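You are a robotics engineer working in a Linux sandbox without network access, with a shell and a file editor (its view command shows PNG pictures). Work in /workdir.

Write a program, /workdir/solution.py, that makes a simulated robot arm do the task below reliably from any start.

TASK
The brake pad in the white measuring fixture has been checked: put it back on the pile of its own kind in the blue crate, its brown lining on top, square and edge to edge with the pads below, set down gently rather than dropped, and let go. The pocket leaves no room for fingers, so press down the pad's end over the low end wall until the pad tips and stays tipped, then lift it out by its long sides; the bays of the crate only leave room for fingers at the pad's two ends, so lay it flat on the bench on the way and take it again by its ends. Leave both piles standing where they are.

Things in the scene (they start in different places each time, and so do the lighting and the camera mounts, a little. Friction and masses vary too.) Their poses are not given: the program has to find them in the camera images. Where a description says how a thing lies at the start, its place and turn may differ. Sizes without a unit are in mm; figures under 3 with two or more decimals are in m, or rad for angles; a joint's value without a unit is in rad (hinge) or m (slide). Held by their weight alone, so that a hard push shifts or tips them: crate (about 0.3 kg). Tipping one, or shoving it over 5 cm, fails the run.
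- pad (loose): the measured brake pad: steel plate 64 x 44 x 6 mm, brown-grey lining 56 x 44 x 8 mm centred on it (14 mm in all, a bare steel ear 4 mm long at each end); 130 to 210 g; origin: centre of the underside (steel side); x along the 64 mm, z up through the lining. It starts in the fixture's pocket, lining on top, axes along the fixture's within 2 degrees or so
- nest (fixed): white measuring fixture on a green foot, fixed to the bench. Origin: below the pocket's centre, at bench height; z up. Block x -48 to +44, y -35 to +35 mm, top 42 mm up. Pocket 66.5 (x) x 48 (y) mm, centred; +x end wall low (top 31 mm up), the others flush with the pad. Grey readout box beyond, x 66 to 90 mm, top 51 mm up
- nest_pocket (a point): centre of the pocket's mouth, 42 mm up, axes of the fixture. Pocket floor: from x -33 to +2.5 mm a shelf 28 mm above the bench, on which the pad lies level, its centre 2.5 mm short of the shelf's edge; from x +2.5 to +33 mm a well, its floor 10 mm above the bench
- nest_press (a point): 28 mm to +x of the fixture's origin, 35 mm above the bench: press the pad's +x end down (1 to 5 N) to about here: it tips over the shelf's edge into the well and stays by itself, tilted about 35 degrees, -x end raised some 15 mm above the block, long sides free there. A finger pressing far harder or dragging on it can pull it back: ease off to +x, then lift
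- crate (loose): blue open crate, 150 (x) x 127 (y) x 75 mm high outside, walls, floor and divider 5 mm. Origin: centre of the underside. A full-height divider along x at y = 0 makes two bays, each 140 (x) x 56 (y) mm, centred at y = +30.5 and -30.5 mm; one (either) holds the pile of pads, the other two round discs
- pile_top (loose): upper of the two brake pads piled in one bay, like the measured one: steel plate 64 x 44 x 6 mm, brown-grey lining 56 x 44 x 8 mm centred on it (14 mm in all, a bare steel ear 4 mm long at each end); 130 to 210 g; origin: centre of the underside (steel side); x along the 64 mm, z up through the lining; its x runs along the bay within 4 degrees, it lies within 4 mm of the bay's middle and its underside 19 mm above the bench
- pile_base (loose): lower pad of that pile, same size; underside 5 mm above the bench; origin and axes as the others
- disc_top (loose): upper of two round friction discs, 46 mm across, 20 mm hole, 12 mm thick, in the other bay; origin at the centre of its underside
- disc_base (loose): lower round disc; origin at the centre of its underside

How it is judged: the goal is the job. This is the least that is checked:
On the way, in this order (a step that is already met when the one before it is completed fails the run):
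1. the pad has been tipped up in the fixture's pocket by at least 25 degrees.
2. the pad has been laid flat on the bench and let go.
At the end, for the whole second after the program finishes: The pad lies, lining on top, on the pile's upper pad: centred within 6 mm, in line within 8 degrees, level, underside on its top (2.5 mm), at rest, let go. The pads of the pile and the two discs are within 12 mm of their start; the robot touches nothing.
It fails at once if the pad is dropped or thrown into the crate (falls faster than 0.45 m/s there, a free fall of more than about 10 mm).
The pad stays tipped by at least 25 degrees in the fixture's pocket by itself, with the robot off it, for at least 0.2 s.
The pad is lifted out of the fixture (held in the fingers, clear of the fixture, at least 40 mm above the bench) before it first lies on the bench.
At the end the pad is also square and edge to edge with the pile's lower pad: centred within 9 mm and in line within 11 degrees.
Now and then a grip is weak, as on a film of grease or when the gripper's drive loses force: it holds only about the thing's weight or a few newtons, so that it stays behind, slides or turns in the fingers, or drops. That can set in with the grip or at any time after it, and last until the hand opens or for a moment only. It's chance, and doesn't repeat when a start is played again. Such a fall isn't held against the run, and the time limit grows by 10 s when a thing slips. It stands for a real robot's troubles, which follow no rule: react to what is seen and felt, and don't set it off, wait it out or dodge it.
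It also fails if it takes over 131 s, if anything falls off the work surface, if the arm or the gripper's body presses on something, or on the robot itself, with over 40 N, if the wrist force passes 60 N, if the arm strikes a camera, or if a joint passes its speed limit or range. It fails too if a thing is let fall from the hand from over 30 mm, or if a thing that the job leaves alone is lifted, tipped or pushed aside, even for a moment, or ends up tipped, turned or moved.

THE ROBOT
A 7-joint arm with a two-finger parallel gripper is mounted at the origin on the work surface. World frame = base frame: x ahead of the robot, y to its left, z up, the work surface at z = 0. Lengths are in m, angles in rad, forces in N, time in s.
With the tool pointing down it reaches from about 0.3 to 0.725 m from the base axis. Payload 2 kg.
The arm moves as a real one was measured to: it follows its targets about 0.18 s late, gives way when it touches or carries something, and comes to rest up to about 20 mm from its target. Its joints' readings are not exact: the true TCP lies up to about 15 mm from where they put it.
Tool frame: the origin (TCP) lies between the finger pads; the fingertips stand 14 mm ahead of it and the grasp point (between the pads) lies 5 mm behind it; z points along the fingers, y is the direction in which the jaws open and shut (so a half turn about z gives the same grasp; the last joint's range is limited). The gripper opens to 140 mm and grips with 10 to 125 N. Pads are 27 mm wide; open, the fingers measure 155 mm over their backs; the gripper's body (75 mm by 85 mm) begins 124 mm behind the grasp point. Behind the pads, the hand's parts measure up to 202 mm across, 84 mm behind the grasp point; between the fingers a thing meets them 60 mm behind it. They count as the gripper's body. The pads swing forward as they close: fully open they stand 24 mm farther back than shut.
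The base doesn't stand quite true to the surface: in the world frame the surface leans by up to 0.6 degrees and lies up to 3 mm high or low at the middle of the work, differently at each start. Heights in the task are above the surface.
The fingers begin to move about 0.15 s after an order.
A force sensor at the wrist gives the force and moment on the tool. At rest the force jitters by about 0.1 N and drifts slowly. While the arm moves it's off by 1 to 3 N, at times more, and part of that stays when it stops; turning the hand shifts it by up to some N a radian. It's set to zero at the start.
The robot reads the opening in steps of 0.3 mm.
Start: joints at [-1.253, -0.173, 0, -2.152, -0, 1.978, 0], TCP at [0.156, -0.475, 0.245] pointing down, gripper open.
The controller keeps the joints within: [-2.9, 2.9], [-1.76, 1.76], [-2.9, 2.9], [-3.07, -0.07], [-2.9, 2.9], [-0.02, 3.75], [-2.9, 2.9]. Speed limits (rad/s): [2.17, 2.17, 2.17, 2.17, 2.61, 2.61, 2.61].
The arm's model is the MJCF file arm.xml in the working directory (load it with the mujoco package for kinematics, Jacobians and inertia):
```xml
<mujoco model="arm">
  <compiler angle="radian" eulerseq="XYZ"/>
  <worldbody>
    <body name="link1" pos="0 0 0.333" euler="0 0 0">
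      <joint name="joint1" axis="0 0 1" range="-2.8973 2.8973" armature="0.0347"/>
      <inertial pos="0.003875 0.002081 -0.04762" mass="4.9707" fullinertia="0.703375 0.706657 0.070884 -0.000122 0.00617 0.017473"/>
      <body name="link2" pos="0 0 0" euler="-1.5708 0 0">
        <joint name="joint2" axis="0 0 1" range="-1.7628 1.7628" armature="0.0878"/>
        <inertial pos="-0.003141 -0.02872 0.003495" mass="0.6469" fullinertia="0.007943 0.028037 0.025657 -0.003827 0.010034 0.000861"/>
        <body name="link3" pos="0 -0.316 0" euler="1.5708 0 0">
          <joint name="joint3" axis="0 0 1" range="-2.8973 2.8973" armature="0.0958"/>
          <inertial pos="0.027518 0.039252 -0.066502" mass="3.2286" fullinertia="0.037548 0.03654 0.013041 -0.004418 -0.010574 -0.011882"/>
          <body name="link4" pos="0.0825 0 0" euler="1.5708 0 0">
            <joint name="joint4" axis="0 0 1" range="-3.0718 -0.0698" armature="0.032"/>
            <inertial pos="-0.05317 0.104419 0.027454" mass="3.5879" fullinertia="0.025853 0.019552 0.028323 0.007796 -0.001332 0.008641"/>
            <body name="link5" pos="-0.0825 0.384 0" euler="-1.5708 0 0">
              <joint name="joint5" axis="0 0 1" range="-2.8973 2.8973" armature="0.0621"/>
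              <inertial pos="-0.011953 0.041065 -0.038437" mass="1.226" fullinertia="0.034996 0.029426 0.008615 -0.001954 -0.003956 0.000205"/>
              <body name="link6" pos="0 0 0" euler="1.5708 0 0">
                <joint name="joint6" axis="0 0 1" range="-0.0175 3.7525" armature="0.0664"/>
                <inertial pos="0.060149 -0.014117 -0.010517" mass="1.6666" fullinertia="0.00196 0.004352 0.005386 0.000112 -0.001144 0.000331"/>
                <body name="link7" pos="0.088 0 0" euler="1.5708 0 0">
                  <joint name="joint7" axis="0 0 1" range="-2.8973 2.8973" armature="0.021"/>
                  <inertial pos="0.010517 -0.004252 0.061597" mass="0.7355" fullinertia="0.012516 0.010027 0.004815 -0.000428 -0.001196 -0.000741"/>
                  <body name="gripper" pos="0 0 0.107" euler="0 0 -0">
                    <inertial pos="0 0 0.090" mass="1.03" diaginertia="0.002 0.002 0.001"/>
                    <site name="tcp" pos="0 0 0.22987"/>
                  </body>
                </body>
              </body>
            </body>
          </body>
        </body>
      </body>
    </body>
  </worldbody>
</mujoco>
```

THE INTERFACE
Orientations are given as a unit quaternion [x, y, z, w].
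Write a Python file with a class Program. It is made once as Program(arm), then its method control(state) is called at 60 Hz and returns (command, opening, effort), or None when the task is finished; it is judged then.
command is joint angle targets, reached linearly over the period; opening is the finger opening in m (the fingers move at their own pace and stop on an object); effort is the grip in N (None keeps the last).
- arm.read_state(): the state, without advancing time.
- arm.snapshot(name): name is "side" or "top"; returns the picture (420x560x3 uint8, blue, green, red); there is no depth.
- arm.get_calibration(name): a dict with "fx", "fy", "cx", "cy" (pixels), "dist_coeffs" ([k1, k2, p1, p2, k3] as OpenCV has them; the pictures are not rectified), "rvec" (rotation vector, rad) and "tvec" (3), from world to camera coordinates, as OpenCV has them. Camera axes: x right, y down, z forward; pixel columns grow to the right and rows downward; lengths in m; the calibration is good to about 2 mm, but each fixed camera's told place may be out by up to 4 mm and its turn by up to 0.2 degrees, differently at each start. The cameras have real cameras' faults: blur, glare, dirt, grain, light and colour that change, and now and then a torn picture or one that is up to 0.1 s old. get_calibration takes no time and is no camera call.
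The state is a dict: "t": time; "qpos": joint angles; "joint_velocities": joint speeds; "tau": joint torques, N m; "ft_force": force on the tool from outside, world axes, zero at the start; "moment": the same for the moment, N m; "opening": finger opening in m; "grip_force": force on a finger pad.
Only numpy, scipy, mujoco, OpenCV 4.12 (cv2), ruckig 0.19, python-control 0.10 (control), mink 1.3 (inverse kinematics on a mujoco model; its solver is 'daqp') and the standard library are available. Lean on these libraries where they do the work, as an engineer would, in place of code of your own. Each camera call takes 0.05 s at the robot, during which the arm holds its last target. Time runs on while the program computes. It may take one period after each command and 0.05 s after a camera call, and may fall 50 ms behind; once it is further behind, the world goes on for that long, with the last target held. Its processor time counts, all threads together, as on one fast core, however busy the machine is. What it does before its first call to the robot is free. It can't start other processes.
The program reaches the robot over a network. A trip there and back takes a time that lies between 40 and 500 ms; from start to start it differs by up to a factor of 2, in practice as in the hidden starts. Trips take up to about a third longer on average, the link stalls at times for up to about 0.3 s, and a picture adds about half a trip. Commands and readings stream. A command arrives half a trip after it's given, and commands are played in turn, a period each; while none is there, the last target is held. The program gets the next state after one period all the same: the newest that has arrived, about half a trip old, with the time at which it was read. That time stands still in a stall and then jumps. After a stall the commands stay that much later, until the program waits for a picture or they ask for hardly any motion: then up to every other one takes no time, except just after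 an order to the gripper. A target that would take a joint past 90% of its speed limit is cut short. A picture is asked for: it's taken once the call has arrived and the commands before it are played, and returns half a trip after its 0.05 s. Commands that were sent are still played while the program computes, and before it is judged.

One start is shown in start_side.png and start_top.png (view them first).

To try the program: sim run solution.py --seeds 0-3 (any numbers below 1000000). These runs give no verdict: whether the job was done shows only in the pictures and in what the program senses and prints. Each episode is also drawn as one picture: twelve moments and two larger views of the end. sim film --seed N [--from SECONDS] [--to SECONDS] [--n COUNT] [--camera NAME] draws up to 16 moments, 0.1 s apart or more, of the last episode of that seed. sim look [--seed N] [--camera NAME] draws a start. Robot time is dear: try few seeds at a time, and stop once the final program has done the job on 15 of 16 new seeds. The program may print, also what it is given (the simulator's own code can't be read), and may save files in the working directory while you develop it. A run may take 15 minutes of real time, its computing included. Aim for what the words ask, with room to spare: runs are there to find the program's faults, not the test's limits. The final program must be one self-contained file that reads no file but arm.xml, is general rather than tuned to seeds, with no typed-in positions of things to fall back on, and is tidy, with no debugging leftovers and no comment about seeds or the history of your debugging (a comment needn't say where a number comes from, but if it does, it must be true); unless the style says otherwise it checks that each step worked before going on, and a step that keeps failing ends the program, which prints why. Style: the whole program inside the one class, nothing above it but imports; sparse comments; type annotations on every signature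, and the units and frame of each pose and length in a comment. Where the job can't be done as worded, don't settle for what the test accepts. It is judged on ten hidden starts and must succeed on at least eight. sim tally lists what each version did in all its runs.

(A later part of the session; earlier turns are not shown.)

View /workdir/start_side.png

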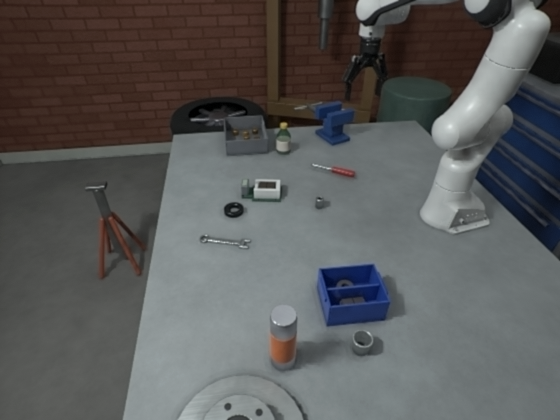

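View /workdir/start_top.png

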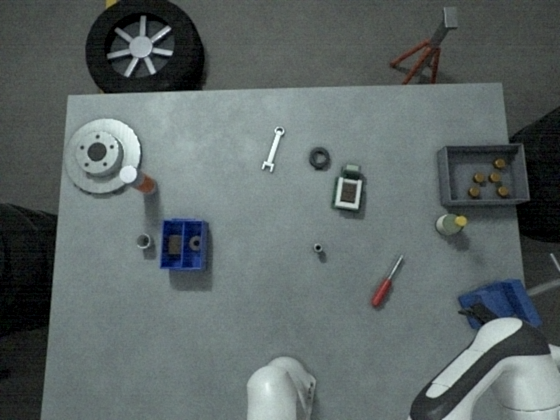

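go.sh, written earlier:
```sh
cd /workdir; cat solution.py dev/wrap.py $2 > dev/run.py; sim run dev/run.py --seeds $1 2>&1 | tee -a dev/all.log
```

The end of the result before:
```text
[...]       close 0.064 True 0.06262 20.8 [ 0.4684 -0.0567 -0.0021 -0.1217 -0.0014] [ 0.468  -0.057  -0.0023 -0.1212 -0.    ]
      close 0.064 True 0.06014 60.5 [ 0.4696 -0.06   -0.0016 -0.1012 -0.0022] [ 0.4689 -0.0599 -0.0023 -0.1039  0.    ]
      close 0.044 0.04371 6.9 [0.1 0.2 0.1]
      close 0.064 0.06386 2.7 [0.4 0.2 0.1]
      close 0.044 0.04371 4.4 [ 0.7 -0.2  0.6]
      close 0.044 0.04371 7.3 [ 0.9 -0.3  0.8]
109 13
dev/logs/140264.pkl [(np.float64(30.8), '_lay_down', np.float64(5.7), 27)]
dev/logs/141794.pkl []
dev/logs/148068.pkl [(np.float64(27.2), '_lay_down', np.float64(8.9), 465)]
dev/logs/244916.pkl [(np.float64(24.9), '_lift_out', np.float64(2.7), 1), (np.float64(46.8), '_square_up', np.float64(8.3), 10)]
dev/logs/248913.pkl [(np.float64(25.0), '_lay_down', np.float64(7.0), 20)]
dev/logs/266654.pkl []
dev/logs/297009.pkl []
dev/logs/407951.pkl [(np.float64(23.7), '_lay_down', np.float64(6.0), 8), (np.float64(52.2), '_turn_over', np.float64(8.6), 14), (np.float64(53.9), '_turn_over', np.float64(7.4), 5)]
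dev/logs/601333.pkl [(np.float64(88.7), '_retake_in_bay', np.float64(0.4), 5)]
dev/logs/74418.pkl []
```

```bash
cd /workdir && python - <<'E'
import sys;sys.path.insert(0,'dev')
from ed import Ed
e=Ed()
e.rep('''        for _ in range(3):
            yield from self._close(width, self.GRIP)
            if self.state["grip_force"] > 0.5 * self.GRIP:
''','''        for _ in range(5):
            yield from self._close(width, self.GRIP)
            if self._grip_is_firm():
''')
e.rep('''    def _grip(self, width''','''    def _grip_is_firm(self) -> bool:
        return self.state["grip_force"] > 0.5 * self.GRIP

    def _grip(self, width''')
e.rep('''        yield from self._rise(above, 0.15, blend=0.03)
''','''        yield from self._rise(above, 0.15, blend=0.01)
        if not self._grip_is_firm():
            raise self.Lost("the grip went weak")
''')
e.rep('''        middle = self.bay if contact is None else self._in_crate(self._hand(contact))[1] - inward * 0.0057
''','''        # With nothing felt, the pad has slid in the fingers and lies against the divider all the same.
        middle = self._in_crate(self._hand(contact))[1] - inward * 0.0057
''')
e.rep('''    UP = np.array([0.0, 0.0, 1.0])
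''','''    UP = np.array([0.0, 0.0, 1.0])

    # Set by the survey.
    first_picture: np.ndarray
    crate: np.ndarray  # place
    nest: np.ndarray  # place
    pile: np.ndarray  # x, y (m) and yaw (rad) in the crate's frame
    bay: float  # m, y of the pads' bay in the crate's frame
    sector: np.ndarray  # rad, scene: bearings of the fixture and the crate from the base, sorted
    room: np.ndarray  # m of free bench around each cell of the map
    spot: np.ndarray  # m, scene x, y where the pad is laid down
''')
e.rep('''            slopes = [(self._render(window, scene(guess + step)) - self._render(window, scene(guess - step)))[..., seen] / 2
                      for step in np.diag(steps) if turn < rounds]
''','''            slopes = [self._render(window, scene(guess + step)) - self._render(window, scene(guess - step))
                      for step in np.diag(steps) if turn < rounds]
            slopes = [slope[..., seen] / 2 for slope in slopes]
''')
e.rep('''            cv2.fillConvexPoly(visible, self._outline(self._frame(*point[:2], 0, point[2]), (-85, 85, -85, 85, 0, 0)), 0)
''','''            arm = self._outline(self._frame(*point[:2], 0, point[2]), (-85, 85, -85, 85, 0, 0))
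            cv2.fillConvexPoly(visible, arm, 0)
''')
e.rep('''        face = self._sample(picture - self.first_picture, self._frame(*place, 0.014), np.linspace(-0.018, 0.018, 13), 0.012)
''','''        xs = np.linspace(-0.018, 0.018, 13)
        face = self._sample(picture - self.first_picture, self._frame(*place, 0.014), xs, 0.012)
''')
e.rep("    JOINT_K = np.diag([40.0, 30, 50, 25, 35, 25, 10])","    JOINT_K = np.diag([40.0, 30, 50, 25, 35, 25, 10])")
e.rep("hand's height above its underside.\"\"\"\n        yield from self._straddle","hand's height (m) over its underside.\"\"\"\n        yield from self._straddle")
e.rep("returns the hand's height above its underside.","returns the hand's height (m) over its underside.")
e.rep('"""Upright hand pose at a point in a place\'s frame, jaws along its y axis plus a turn."""','"""Upright hand pose at a point (m) in a place\'s frame, jaws along its y axis plus a turn (rad)."""')
e.rep('"""Hand pose, jaws along the bay, for a place in the crate\'s frame."""','"""Hand pose, jaws along the bay, at a point (m) and yaw (rad) in the crate\'s frame."""')
e.rep('''        self.load = 0.0
        self.held_width: float | None = None
        self.opening = 0.0
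''','''        self.load = 0.0  # N carried
        self.held_width: float | None = None  # m, across the pad while it is carried
        self.opening = 0.0  # m, as ordered
''')
e.save()
E
awk 'length>120{print FILENAME": "FNR": "length}' solution.py; python -m pyflakes solution.py 2>&1 | head; python - <<'E'
import ast,re
s=open('/workdir/solution.py').read();t=ast.parse(s)
print([type(n).__name__ for n in t.body])
for n in ast.walk(t):
    if isinstance(n,ast.FunctionDef):
        if n.returns is None or any(a.annotation is None and a.arg!='self' for a in n.args.args):print('unannotated',n.name)
        if len(re.findall(r'\b'+n.name+r'\b',s))<2:print('unused',n.name)
for c in set(re.findall(r'^    ([A-Z_]+)\b',s,re.M))|set(re.findall(r'self\.([a-z_]+) =',s)):
    if len(re.findall(r'\b'+c+r'\b',s))<2:print('unused',c)
print(re.findall(r'(?i).*(seed|debug|todo).*',s))
E
grep -n "print(" solution.py; cat dev/align.py
```

```text
['ImportFrom', 'ImportFrom', 'ImportFrom', 'Import', 'Import', 'Import', 'Import', 'Import', 'ImportFrom', 'ClassDef']
unused __init__
unused control
[]
152:            print(f"Stopped at {state['t']:.1f} s: {reason}")
985:            print(f"The pad looks {report}; setting it again.")
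989:        print(f"Done: the pad is on its pile and looks {report}.")
1083:                print(f"At {self.state['t']:.1f} s {reason}; looking for the pad.")
from lab import *
keys=sys.argv[1:];n=len(keys);fig,ax=plt.subplots((n+1)//2,6,figsize=(21,3.6*((n+1)//2)),squeeze=False,width_ratios=[1,1,1.6]*2);ax=ax.reshape(-1,3)
for i,k in enumerate(keys):
    d=pickle.load(open(f'/workdir/dev/logs/{k}.pkl','rb'));P=Program(Arm(d));G=pictures(d);c=d['crate'];C=P._frame(*c)@P._frame(*d['pile'][:2]);xs=np.arange(-.05,.05,.0004)
    for j,(ims,z,col) in enumerate(((G[0],.033,'k'),(G[-1],.047,'r'))):
        p=pic(P,ims);o=ortho(P,p,C,xs,np.arange(-.012,.012,.002)+np.sign(c[1])*.005,z).mean(1);ax[i,2].plot(xs*1e3,o[:,0],col,xs*1e3,o[:,1],col+':')
        ys=np.arange(-.04,.04,.0004);o=ortho(P,p,C,xs,ys,z);Y=o[...,0];B=Y+o[...,1];R=Y+o[...,2];Gc=(Y-.114*B-.299*R)/.587
        ax[i,j].imshow(np.clip(np.dstack([R,Gc,B])*1.1,0,1),extent=(-40,40,50,-50));ax[i,j].plot([-22,22,22,-22,-22],[-28,-28,28,28,-28],'y',lw=.6);ax[i,j].plot([-30,-24],[0,0],'y');ax[i,j].set_title(k+(' before',' after')[j]);ax[i,j].axis('off')
    for x in(-28,0,28):ax[i,2].axvline(x,lw=.6)
plt.tight_layout();plt.savefig('/workdir/dev/p.png',dpi=88)
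```

```bash
cd /workdir && md5sum solution.py && sim run solution.py --seeds 200-203 2>&1 | tee -a dev/final.log
```

```text
03369c92213c511755ae27d2d19a3a8c  solution.py
seed 200: ran (80.79 s, 2.12 s of it while the program computed)
  peaks (forces smoothed over 0.04 s; joint_speed as a share of its limit): {'wrist_N': 11.42, 'joint_speed': 0.58}
  printed:
    Done: the pad is on its pile and looks 1.1 mm along the bay and 0.2 degrees from the pad below.
seed 201: ran (72.33 s, 1.91 s of it while the program computed)
  peaks (forces smoothed over 0.04 s; joint_speed as a share of its limit): {'wrist_N': 7.86, 'joint_speed': 0.58}
  printed:
    Done: the pad is on its pile and looks 2.7 mm along the bay and 0.6 degrees from the pad below.
seed 202: ran (78.68 s, 2.42 s of it while the program computed)
  peaks (forces smoothed over 0.04 s; joint_speed as a share of its limit): {'wrist_N': 8.56, 'joint_speed': 0.61}
  printed:
    Done: the pad is on its pile and looks 0.2 mm along the bay and 3.6 degrees from the pad below.
seed 203: ran (77.85 s, 2.17 s of it while the program computed)
  peaks (forces smoothed over 0.04 s; joint_speed as a share of its limit): {'wrist_N': 10.43, 'joint_speed': 0.6}
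  printed:
    Done: the pad is on its pile and looks 2.0 mm along the bay and 0.2 degrees from the pad below.
seed 200 drawn, picture: /workdir/pics/film_69_200.png
seed 201 drawn, picture: /workdir/pics/film_69_201.png
seed 202 drawn, picture: /workdir/pics/film_69_202.png
seed 203 drawn, picture: /workdir/pics/film_69_203.png
4 run
```

View /workdir/pics/film_69_200.png

```bash
cd /workdir && cat > dev/ends.py <<'E'
import cv2,numpy as np,glob,sys
out=[]
for s in sys.argv[1:]:
    f=sorted(glob.glob(f'pics/film_*_{s}.png'),key=lambda x:int(x.split('_')[1]))[-1];im=cv2.imread(f)[675:,:600]
    g=im.astype(np.float32);b=(g[...,0]-g[...,2])/(g.sum(2)+30);b[:, :150]=0;b[:,440:]=0;b[:110]=0;b[310:]=0
    x,y=cv2.minMaxLoc(cv2.blur(b,(45,45)))[3];c=g[y-42:y+42,x-42:x+42];c=np.clip(c*130/np.median(g[150:300,150:440]),0,255).astype(np.uint8)
    c=cv2.resize(c,(380,380),interpolation=cv2.INTER_CUBIC);cv2.putText(c,s,(5,20),0,.7,(0,255,255),2);out.append(c)
while len(out)%4:out.append(out[0]*0)
cv2.imwrite('dev/p.png',np.vstack([np.hstack(out[i:i+4]) for i in range(0,len(out),4)]))
E
python dev/ends.py 200 201 202 203
```

View /workdir/dev/p.png

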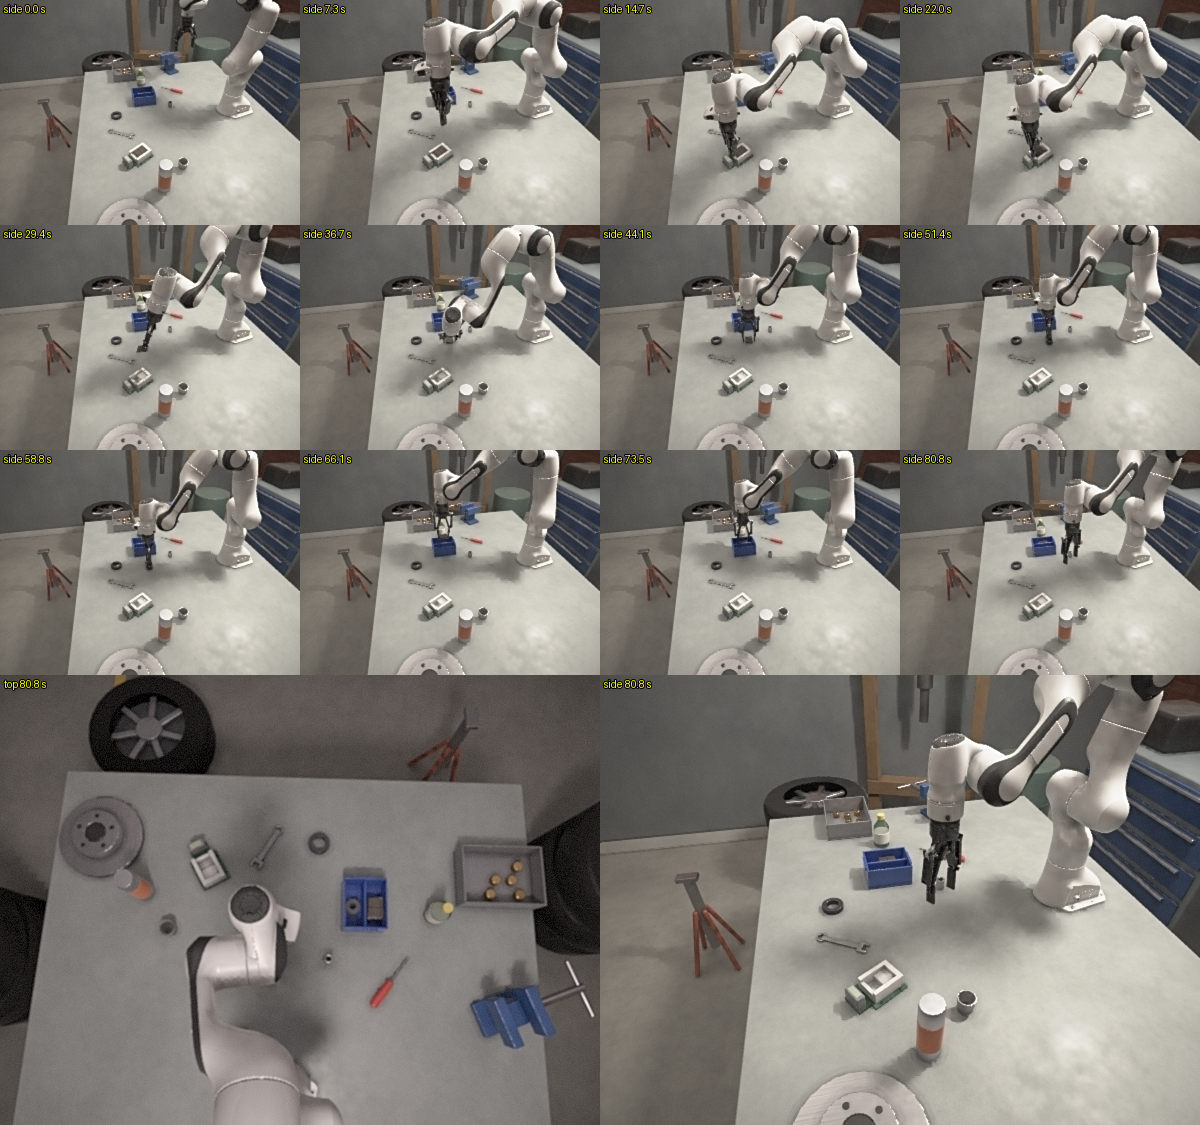

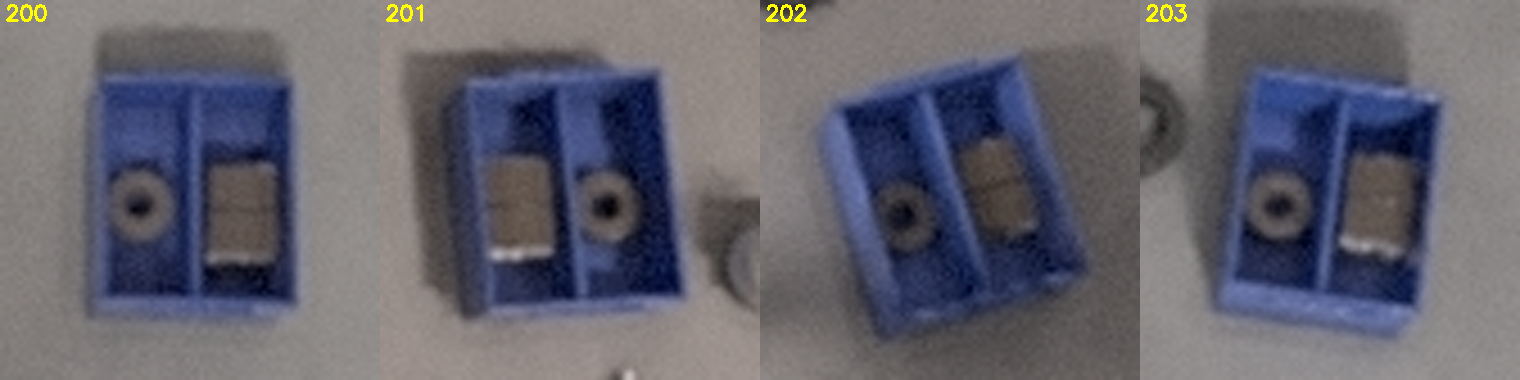

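```bash
cd /workdir && sim run solution.py --seeds 204-207 2>&1 | tee -a dev/final.log; python dev/ends.py 204 205 206 207
```

View /workdir/dev/p.png

```text
seed 204: ran (73.57 s, 1.95 s of it while the program computed)
  peaks (forces smoothed over 0.04 s; joint_speed as a share of its limit): {'wrist_N': 8.93, 'joint_speed': 0.63}
  printed:
    Done: the pad is on its pile and looks 2.1 mm along the bay and 0.4 degrees from the pad below.
seed 205: ran (74.68 s, 2.39 s of it while the program computed)
  peaks (forces smoothed over 0.04 s; joint_speed as a share of its limit): {'wrist_N': 6.33, 'joint_speed': 0.55}
  printed:
    Done: the pad is on its pile and looks 0.3 mm along the bay and 0.1 degrees from the pad below.
seed 206: stopped at 131.01 s: out of time (131.01 s, 1.41 s of it while the program computed)
  peaks (forces smoothed over 0.04 s; joint_speed as a share of its limit): {'wrist_N': 24.46, 'joint_speed': 0.94}
  printed:
    At 107.5 s the fingers closed to 20 mm, not 44 mm; looking for the pad.
    At 116.2 s the fingers did not get down beside the pad; looking for the pad.
    At 123.9 s the fingers did not get down beside the pad; looking for the pad.
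seed 207: ran (73.67 s, 2.34 s of it while the program computed)
  peaks (forces smoothed over 0.04 s; joint_speed as a share of its limit): {'wrist_N': 8.3, 'joint_speed': 0.68}
  printed:
    Done: the pad is on its pile and looks 1.1 mm along the bay and 0.5 degrees from the pad below.
seed 204 drawn, picture: /workdir/pics/film_73_204.png
seed 205 drawn, picture: /workdir/pics/film_73_205.png
seed 206 drawn, picture: /workdir/pics/film_73_206.png
seed 207 drawn, picture: /workdir/pics/film_73_207.png
4 run
```

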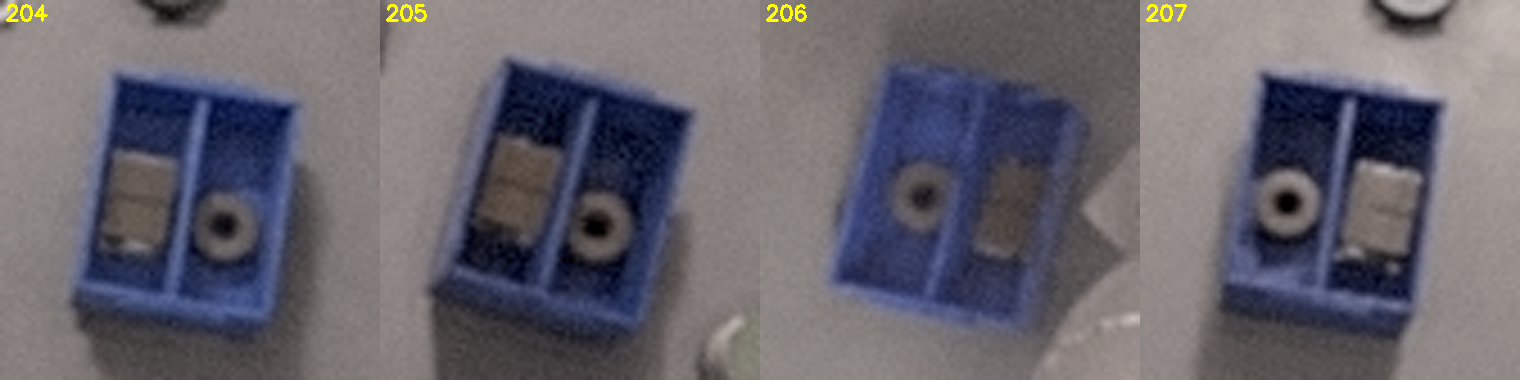

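View /workdir/pics/film_73_206.png

```bash
cd /workdir && sim film --seed 206 --from 30 --to 105 --n 16 --camera top
```

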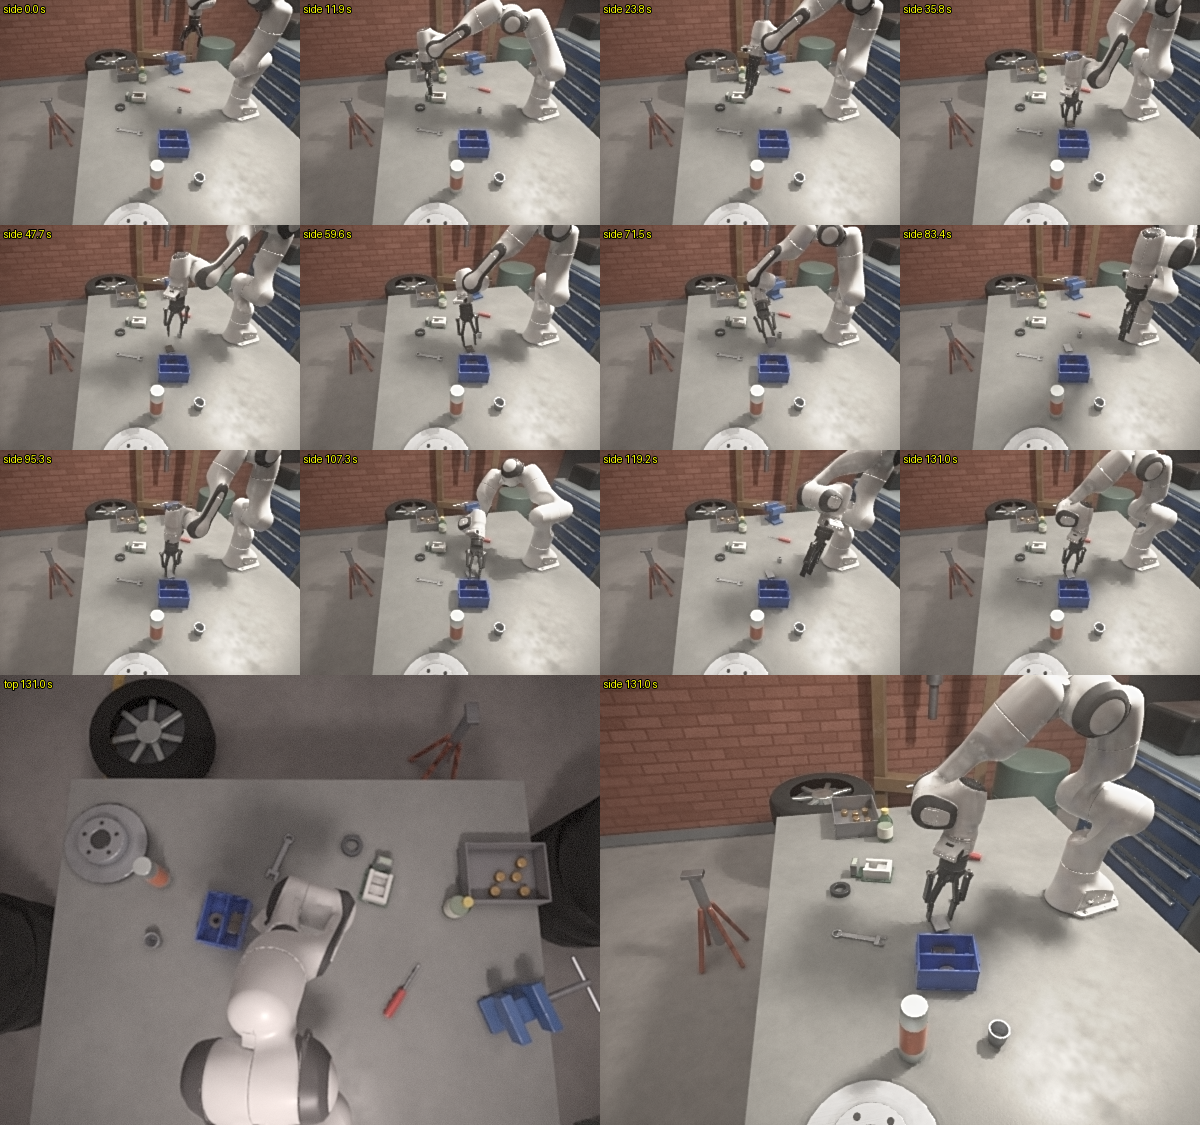

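```text
picture: /workdir/pics/part_5_206.png
```

View /workdir/pics/part_5_206.png

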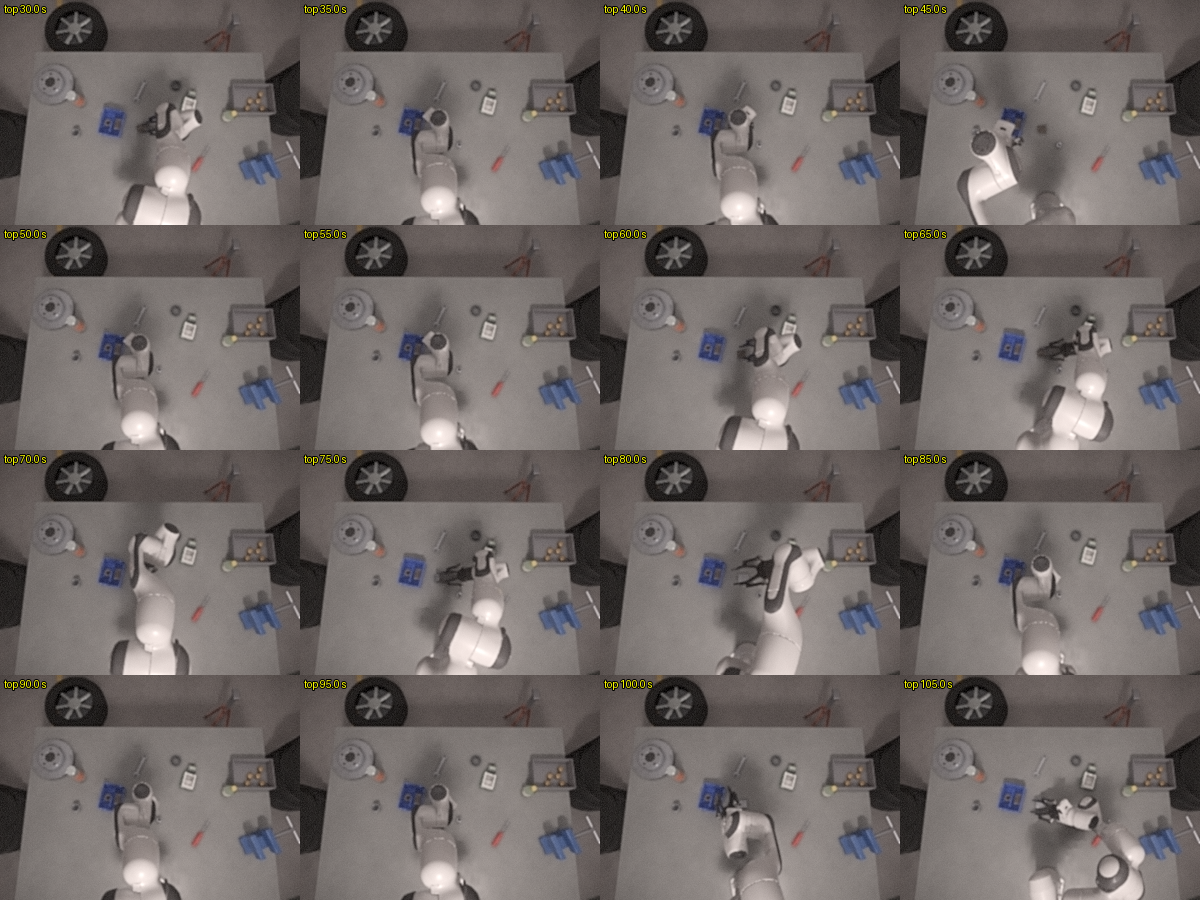

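```bash
cd /workdir && cat > dev/stop.py <<'E'

_Log = Program
class Program(_Log):
    def _square_up(s, place):
        r = yield from super()._square_up(place); print(r, place)
        if r[0] == 'bench': raise s.Failed('dev stop')
        return r
    def _search(s, near):
        r = yield from super()._search(near); raise s.Failed('dev stop')
E
bash dev/go.sh 206 dev/stop.py; cat dev/lab.py
```

```text
seed 206: ran (52.37 s, 1.51 s of it while the program computed)
  peaks (forces smoothed over 0.04 s; joint_speed as a share of its limit): {'wrist_N': 8.63, 'joint_speed': 0.58}
  printed:
    0.0 _feel_nest lag 30
      learn [-0. -0. -1.  0.] surprise mm 3.5
      learn [ 0.9606 -0.2779 -0.      0.    ] surprise mm -9.3
      learn [0.2779 0.9606 0.     0.    ] surprise mm 7.6
    15.6 _tip_pad lag 18
    19.1 _lift_out lag 17
      close 0.044 0.03999 59.2 [0.7 0.3 0.6]
    24.0 _lay_down lag 18
      early -3.1
    32.3 _square_up lag 18
      learn [0. 0. 1. 0.] surprise mm 1.9
      close 0.044 0.04278 20.2 [0.8 0.8 0.3]
      close 0.064 0.06262 20.7 [0.9 0.8 0.8]
    47.5 _look lag 18
      learn [-0.9948 -0.1014  0.      0.    ] surprise mm 0.8
      learn [-0.1013  0.9949  0.      0.    ] surprise mm -3.9
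    ('bench', array([0.4233, 0.0387, 1.6698])) [0.423  0.042  1.6698]
    Stopped at 49.7 s: dev stop
    49.7417 {'nest': array([ 0.5785, -0.2486, -0.2816]), 'crate': array([ 0.4664,  0.2101, -0.2104]), 'pile': array([ 0.0033, -0.0325,  0.0159]), 'spot': array([0.423, 0.042])} log 161277
seed 206 drawn, picture: /workdir/pics/film_74_206.png
1 run
from pics import *
import matplotlib.pyplot as plt,re
np.set_printoptions(precision=2,suppress=True,linewidth=200)
def labelled():
    out={}
    for blk in open('/workdir/dev/all.log').read().split('seed ')[1:]:
        m=re.search(r'middle (\S+) True',blk);k=re.search(r'log (\d+)',blk);st=re.search(r'stacked at \S+ \[\s*(\S+)\s+(\S+)',blk)
        if m and k and st and 'looking for it' not in blk:out[k[1]]=(float(m[1]),float(st[1]),float(st[2]))
    return out
def pic(P,ims):
    P.arm.d={'img':{'top':ims}};P.arm.i=-1;return P._picture(len(ims))
def ortho(P,p,F,xs,ys,z):
    g=np.stack(np.meshgrid(xs,ys,[z],[1],indexing='ij'),-1)[:,:,0,0]@F.T;return cv2.remap(p,P._project(g[...,:3]),None,cv2.INTER_CUBIC)
if __name__=='__main__':
  lab=labelled();fig,ax=plt.subplots(len(lab),4,figsize=(20,4*len(lab)))
  for i,(k,(mid,sx,sy)) in enumerate(lab.items()):
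    d=pickle.load(open(f'/workdir/dev/logs/{k}.pkl','rb'));P=Program(Arm(d));S=[pic(P,x) for x in pictures(d)];c=d['crate'];C=P._frame(*c);bay=np.sign(d['pile'][1])*.0305
    w=P._window(S[0],C,(-78,78,-70,70,0,75),4);print(k,'touch',round(mid*1e3,1),end=' ')
    for wt in((1,0,0),(0,1,0),(0,1,1),(.1,1,1)):
        e=P._fit(w,P._crate_scene,c,(.001,.001,.015),15,wt)[0];print(wt,np.r_[C[:2,:2].T@(e-c)[:2]*1e3,(e-c)[2]*57],end=' ')
    print()
    xs=np.arange(-.05,.05,.0005)
    for p,z,col in((S[0],.033,'k'),(S[-1],.047,'r')):
        o=ortho(P,p,C,xs+sx,np.arange(-.012,.012,.002)+sy+np.sign(c[1])*.005,z).mean(1);ax[i,0].plot(xs*1e3,o[:,0],col,xs*1e3,o[:,1],col+':')
        o=ortho(P,p,C,np.arange(-.018,.018,.002)+sx,xs+sy,z).mean(0);ax[i,1].plot(xs*1e3,o[:,0],col,xs*1e3,o[:,1],col+':')
    pl=P._fit_loose_pad(S[1],np.r_[d['spot'],np.arctan2(d['spot'][1],d['spot'][0])+np.pi/2])[0];F=P._frame(*pl)
    o=ortho(P,S[1],F,xs,np.arange(-.015,.015,.002),.014).mean(1);ax[i,2].plot(xs*1e3,o[:,0],'k',xs*1e3,o[:,2]*10,'r')
    o=ortho(P,S[1],F,np.arange(-.02,.02,.002),xs,.014).mean(0);ax[i,3].plot(xs*1e3,o[:,0],'k',xs*1e3,o[:,2]*10,'r')
    for j,v in enumerate(((-28,0,28),(-22,22),(-28,0,28),(-22,22))):
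        for x in v:ax[i,j].axvline(x,lw=.6)
  plt.tight_layout();plt.savefig('/workdir/dev/p.png',dpi=90)
```

```bash
cd /workdir && cat dev/pics.py | head -20; cat > dev/t2.py <<'E'
from lab import *
import glob
np.set_printoptions(precision=3,suppress=True,linewidth=200)
rows=[]
for f in sorted(glob.glob('dev/logs/*.pkl')):
    d=pickle.load(open(f,'rb'));P=Program(Arm(d));G=pictures(d);S=[pic(P,g) for g in G];P.first_picture=S[0];P.crate=d['crate'];P.nest=d['nest']
    P.q_ref=np.array([-1.253, -0.173, 0, -2.152, -0, 1.978, 0]);xs=np.linspace(-.018,.018,13)
    ref=P._sample(S[0],P._frame(*P.nest,.042),xs,.012).mean((0,1))
    C=P._frame(*P.crate)@P._frame(*d['pile'],.033)
    for i,p in enumerate(S[1:]):
        pl=P._find_on_bench(p,d['spot'])
        if pl is None:continue
        F=P._frame(*pl,.014);a=P._sample(p,F,xs,.012).mean((0,1));b=P._sample(S[0],F,xs,.012).mean((0,1))
        w,fit=P._fit_on_bench(p,pl)
        print(f[9:-4].rjust(7),i,w[:5],'pad',a,'bench',b,'nest lining',ref,'diff %.3f'%((a-b)[2]-(a-b)[1]),'sat %.3f'%((a[2]-a[1])/a[0]-(b[2]-b[1])/b[0]),'ref %.3f sat %.3f'%(ref[2]-ref[1],(ref[2]-ref[1])/ref[0]))
        g=np.arange(-.06,.06,.0006);o=ortho(P,p,P._frame(*fit),g,g,.013);Y=o[...,0];B=Y+o[...,1];R=Y+o[...,2];Gc=(Y-.114*B-.299*R)/.587
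        im=np.clip(np.dstack([B,Gc,R])*160,0,255).astype(np.uint8).copy();ch=np.clip(128+(o[...,2]-o[...,1])*900,0,255).astype(np.uint8);ch=cv2.cvtColor(ch,8)
        for x in(im,ch):cv2.rectangle(x,(100-37,100-47),(137,147),(0,255,255),1)
        cv2.putText(im,f[9:-4]+' '+w[:5],(3,14),0,.5,(0,0,255));rows.append(np.vstack([im,ch]))
while len(rows)%8:rows.append(rows[0]*0)
cv2.imwrite('dev/p.png',np.vstack([np.hstack(rows[i:i+8]) for i in range(0,len(rows),8)]))
E
export OMP_NUM_THREADS=1; python dev/t2.py
```

View /workdir/dev/p.png

```text
import pickle,sys,numpy as np,cv2
sys.path.insert(0,'/workdir');sys.path.insert(0,'/workdir/dev');from solution import Program
from off import Arm
def pictures(d):
    tops=[p for p in d['pics'] if p[0]=='top'];out=[];cur=[tops[0]]
    for p in tops[1:]:
        if p[1]-cur[-1][1]>1.2:out.append(cur);cur=[]
        cur.append(p)
    return [[p[2] for p in c] for c in out+[cur]]
if __name__=='__main__':
  rows=[]
  for k in sys.argv[1:]:
    d=pickle.load(open(f'/workdir/dev/logs/{k}.pkl','rb'));P=Program(Arm(d));S=pictures(d);row=[]
    for ims,c,R in((S[0],d['crate'],32),(S[1],d['spot'],20),(S[-1],d['crate'],32)):
        u,v=P._project(np.r_[c[:2],.03]).round().astype(int);im=np.median(ims,0);im=np.clip(im*150/np.median(im[100:300,150:400]),0,255).astype(np.uint8)
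        row.append(cv2.resize(im[v-R:v+R,u-R:u+R],(448,448),interpolation=cv2.INTER_CUBIC))
    rows.append(np.hstack(row))
  cv2.imwrite('/workdir/dev/c1.png',np.vstack(rows))
 141794 0 bench pad [ 0.68  -0.042  0.037] bench [ 1.116  0.006 -0.001] nest lining [ 0.566 -0.065  0.046] diff 0.086 sat 0.122 ref 0.110 sat 0.195
 141794 1 bench pad [ 0.694 -0.041  0.036] bench [ 1.116  0.006 -0.001] nest lining [ 0.566 -0.065  0.046] diff 0.084 sat 0.118 ref 0.110 sat 0.195
 148068 0 bench pad [ 0.462 -0.06   0.059] bench [ 0.853  0.004 -0.005] nest lining [ 0.54  -0.068  0.063] diff 0.128 sat 0.268 ref 0.131 sat 0.242
 148068 1 bench pad [ 0.41  -0.056  0.048] bench [ 0.853  0.004 -0.006] nest lining [ 0.54  -0.068  0.063] diff 0.114 sat 0.266 ref 0.131 sat 0.242
 161277 0 overt pad [ 0.528 -0.018  0.024] bench [ 0.722 -0.011  0.002] nest lining [ 0.536 -0.045  0.034] diff 0.030 sat 0.062 ref 0.079 sat 0.148
 244916 0 bench pad [ 0.624 -0.032  0.033] bench [ 1.005  0.004 -0.   ] nest lining [ 0.7   -0.039  0.035] diff 0.069 sat 0.108 ref 0.075 sat 0.107
 244916 1 bench pad [ 0.619 -0.035  0.034] bench [ 1.003  0.004 -0.001] nest lining [ 0.7   -0.039  0.035] diff 0.074 sat 0.117 ref 0.075 sat 0.107
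 248913 0 bench pad [ 0.653 -0.063  0.045] bench [ 1.032 -0.001  0.   ] nest lining [ 0.751 -0.065  0.042] diff 0.107 sat 0.165 ref 0.107 sat 0.142
 248913 1 bench pad [ 0.645 -0.063  0.044] bench [ 1.032 -0.001  0.   ] nest lining [ 0.751 -0.065  0.042] diff 0.106 sat 0.165 ref 0.107 sat 0.142
 266654 1 bench pad [ 0.553 -0.081  0.062] bench [ 0.886  0.001 -0.008] nest lining [ 0.471 -0.089  0.065] diff 0.151 sat 0.267 ref 0.154 sat 0.327
 297009 1 bench pad [ 0.524 -0.073  0.044] bench [ 1.073 -0.005  0.003] nest lining [ 0.488 -0.083  0.041] diff 0.110 sat 0.218 ref 0.124 sat 0.254
 407951 1 bench pad [ 0.626 -0.071  0.039] bench [ 1.053 -0.009  0.003] nest lining [ 0.592 -0.057  0.025] diff 0.098 sat 0.164 ref 0.082 sat 0.139
 407951 2 bench pad [ 0.634 -0.071  0.04 ] bench [ 1.052 -0.009  0.003] nest lining [ 0.592 -0.057  0.025] diff 0.099 sat 0.164 ref 0.082 sat 0.139
 601333 0 bench pad [ 0.499 -0.074  0.046] bench [ 1.006  0.004 -0.002] nest lining [ 0.543 -0.083  0.044] diff 0.126 sat 0.246 ref 0.127 sat 0.233
  74418 0 bench pad [ 0.558 -0.088  0.053] bench [ 0.954  0.009 -0.005] nest lining [ 0.602 -0.089  0.059] diff 0.155 sat 0.267 ref 0.148 sat 0.245
```

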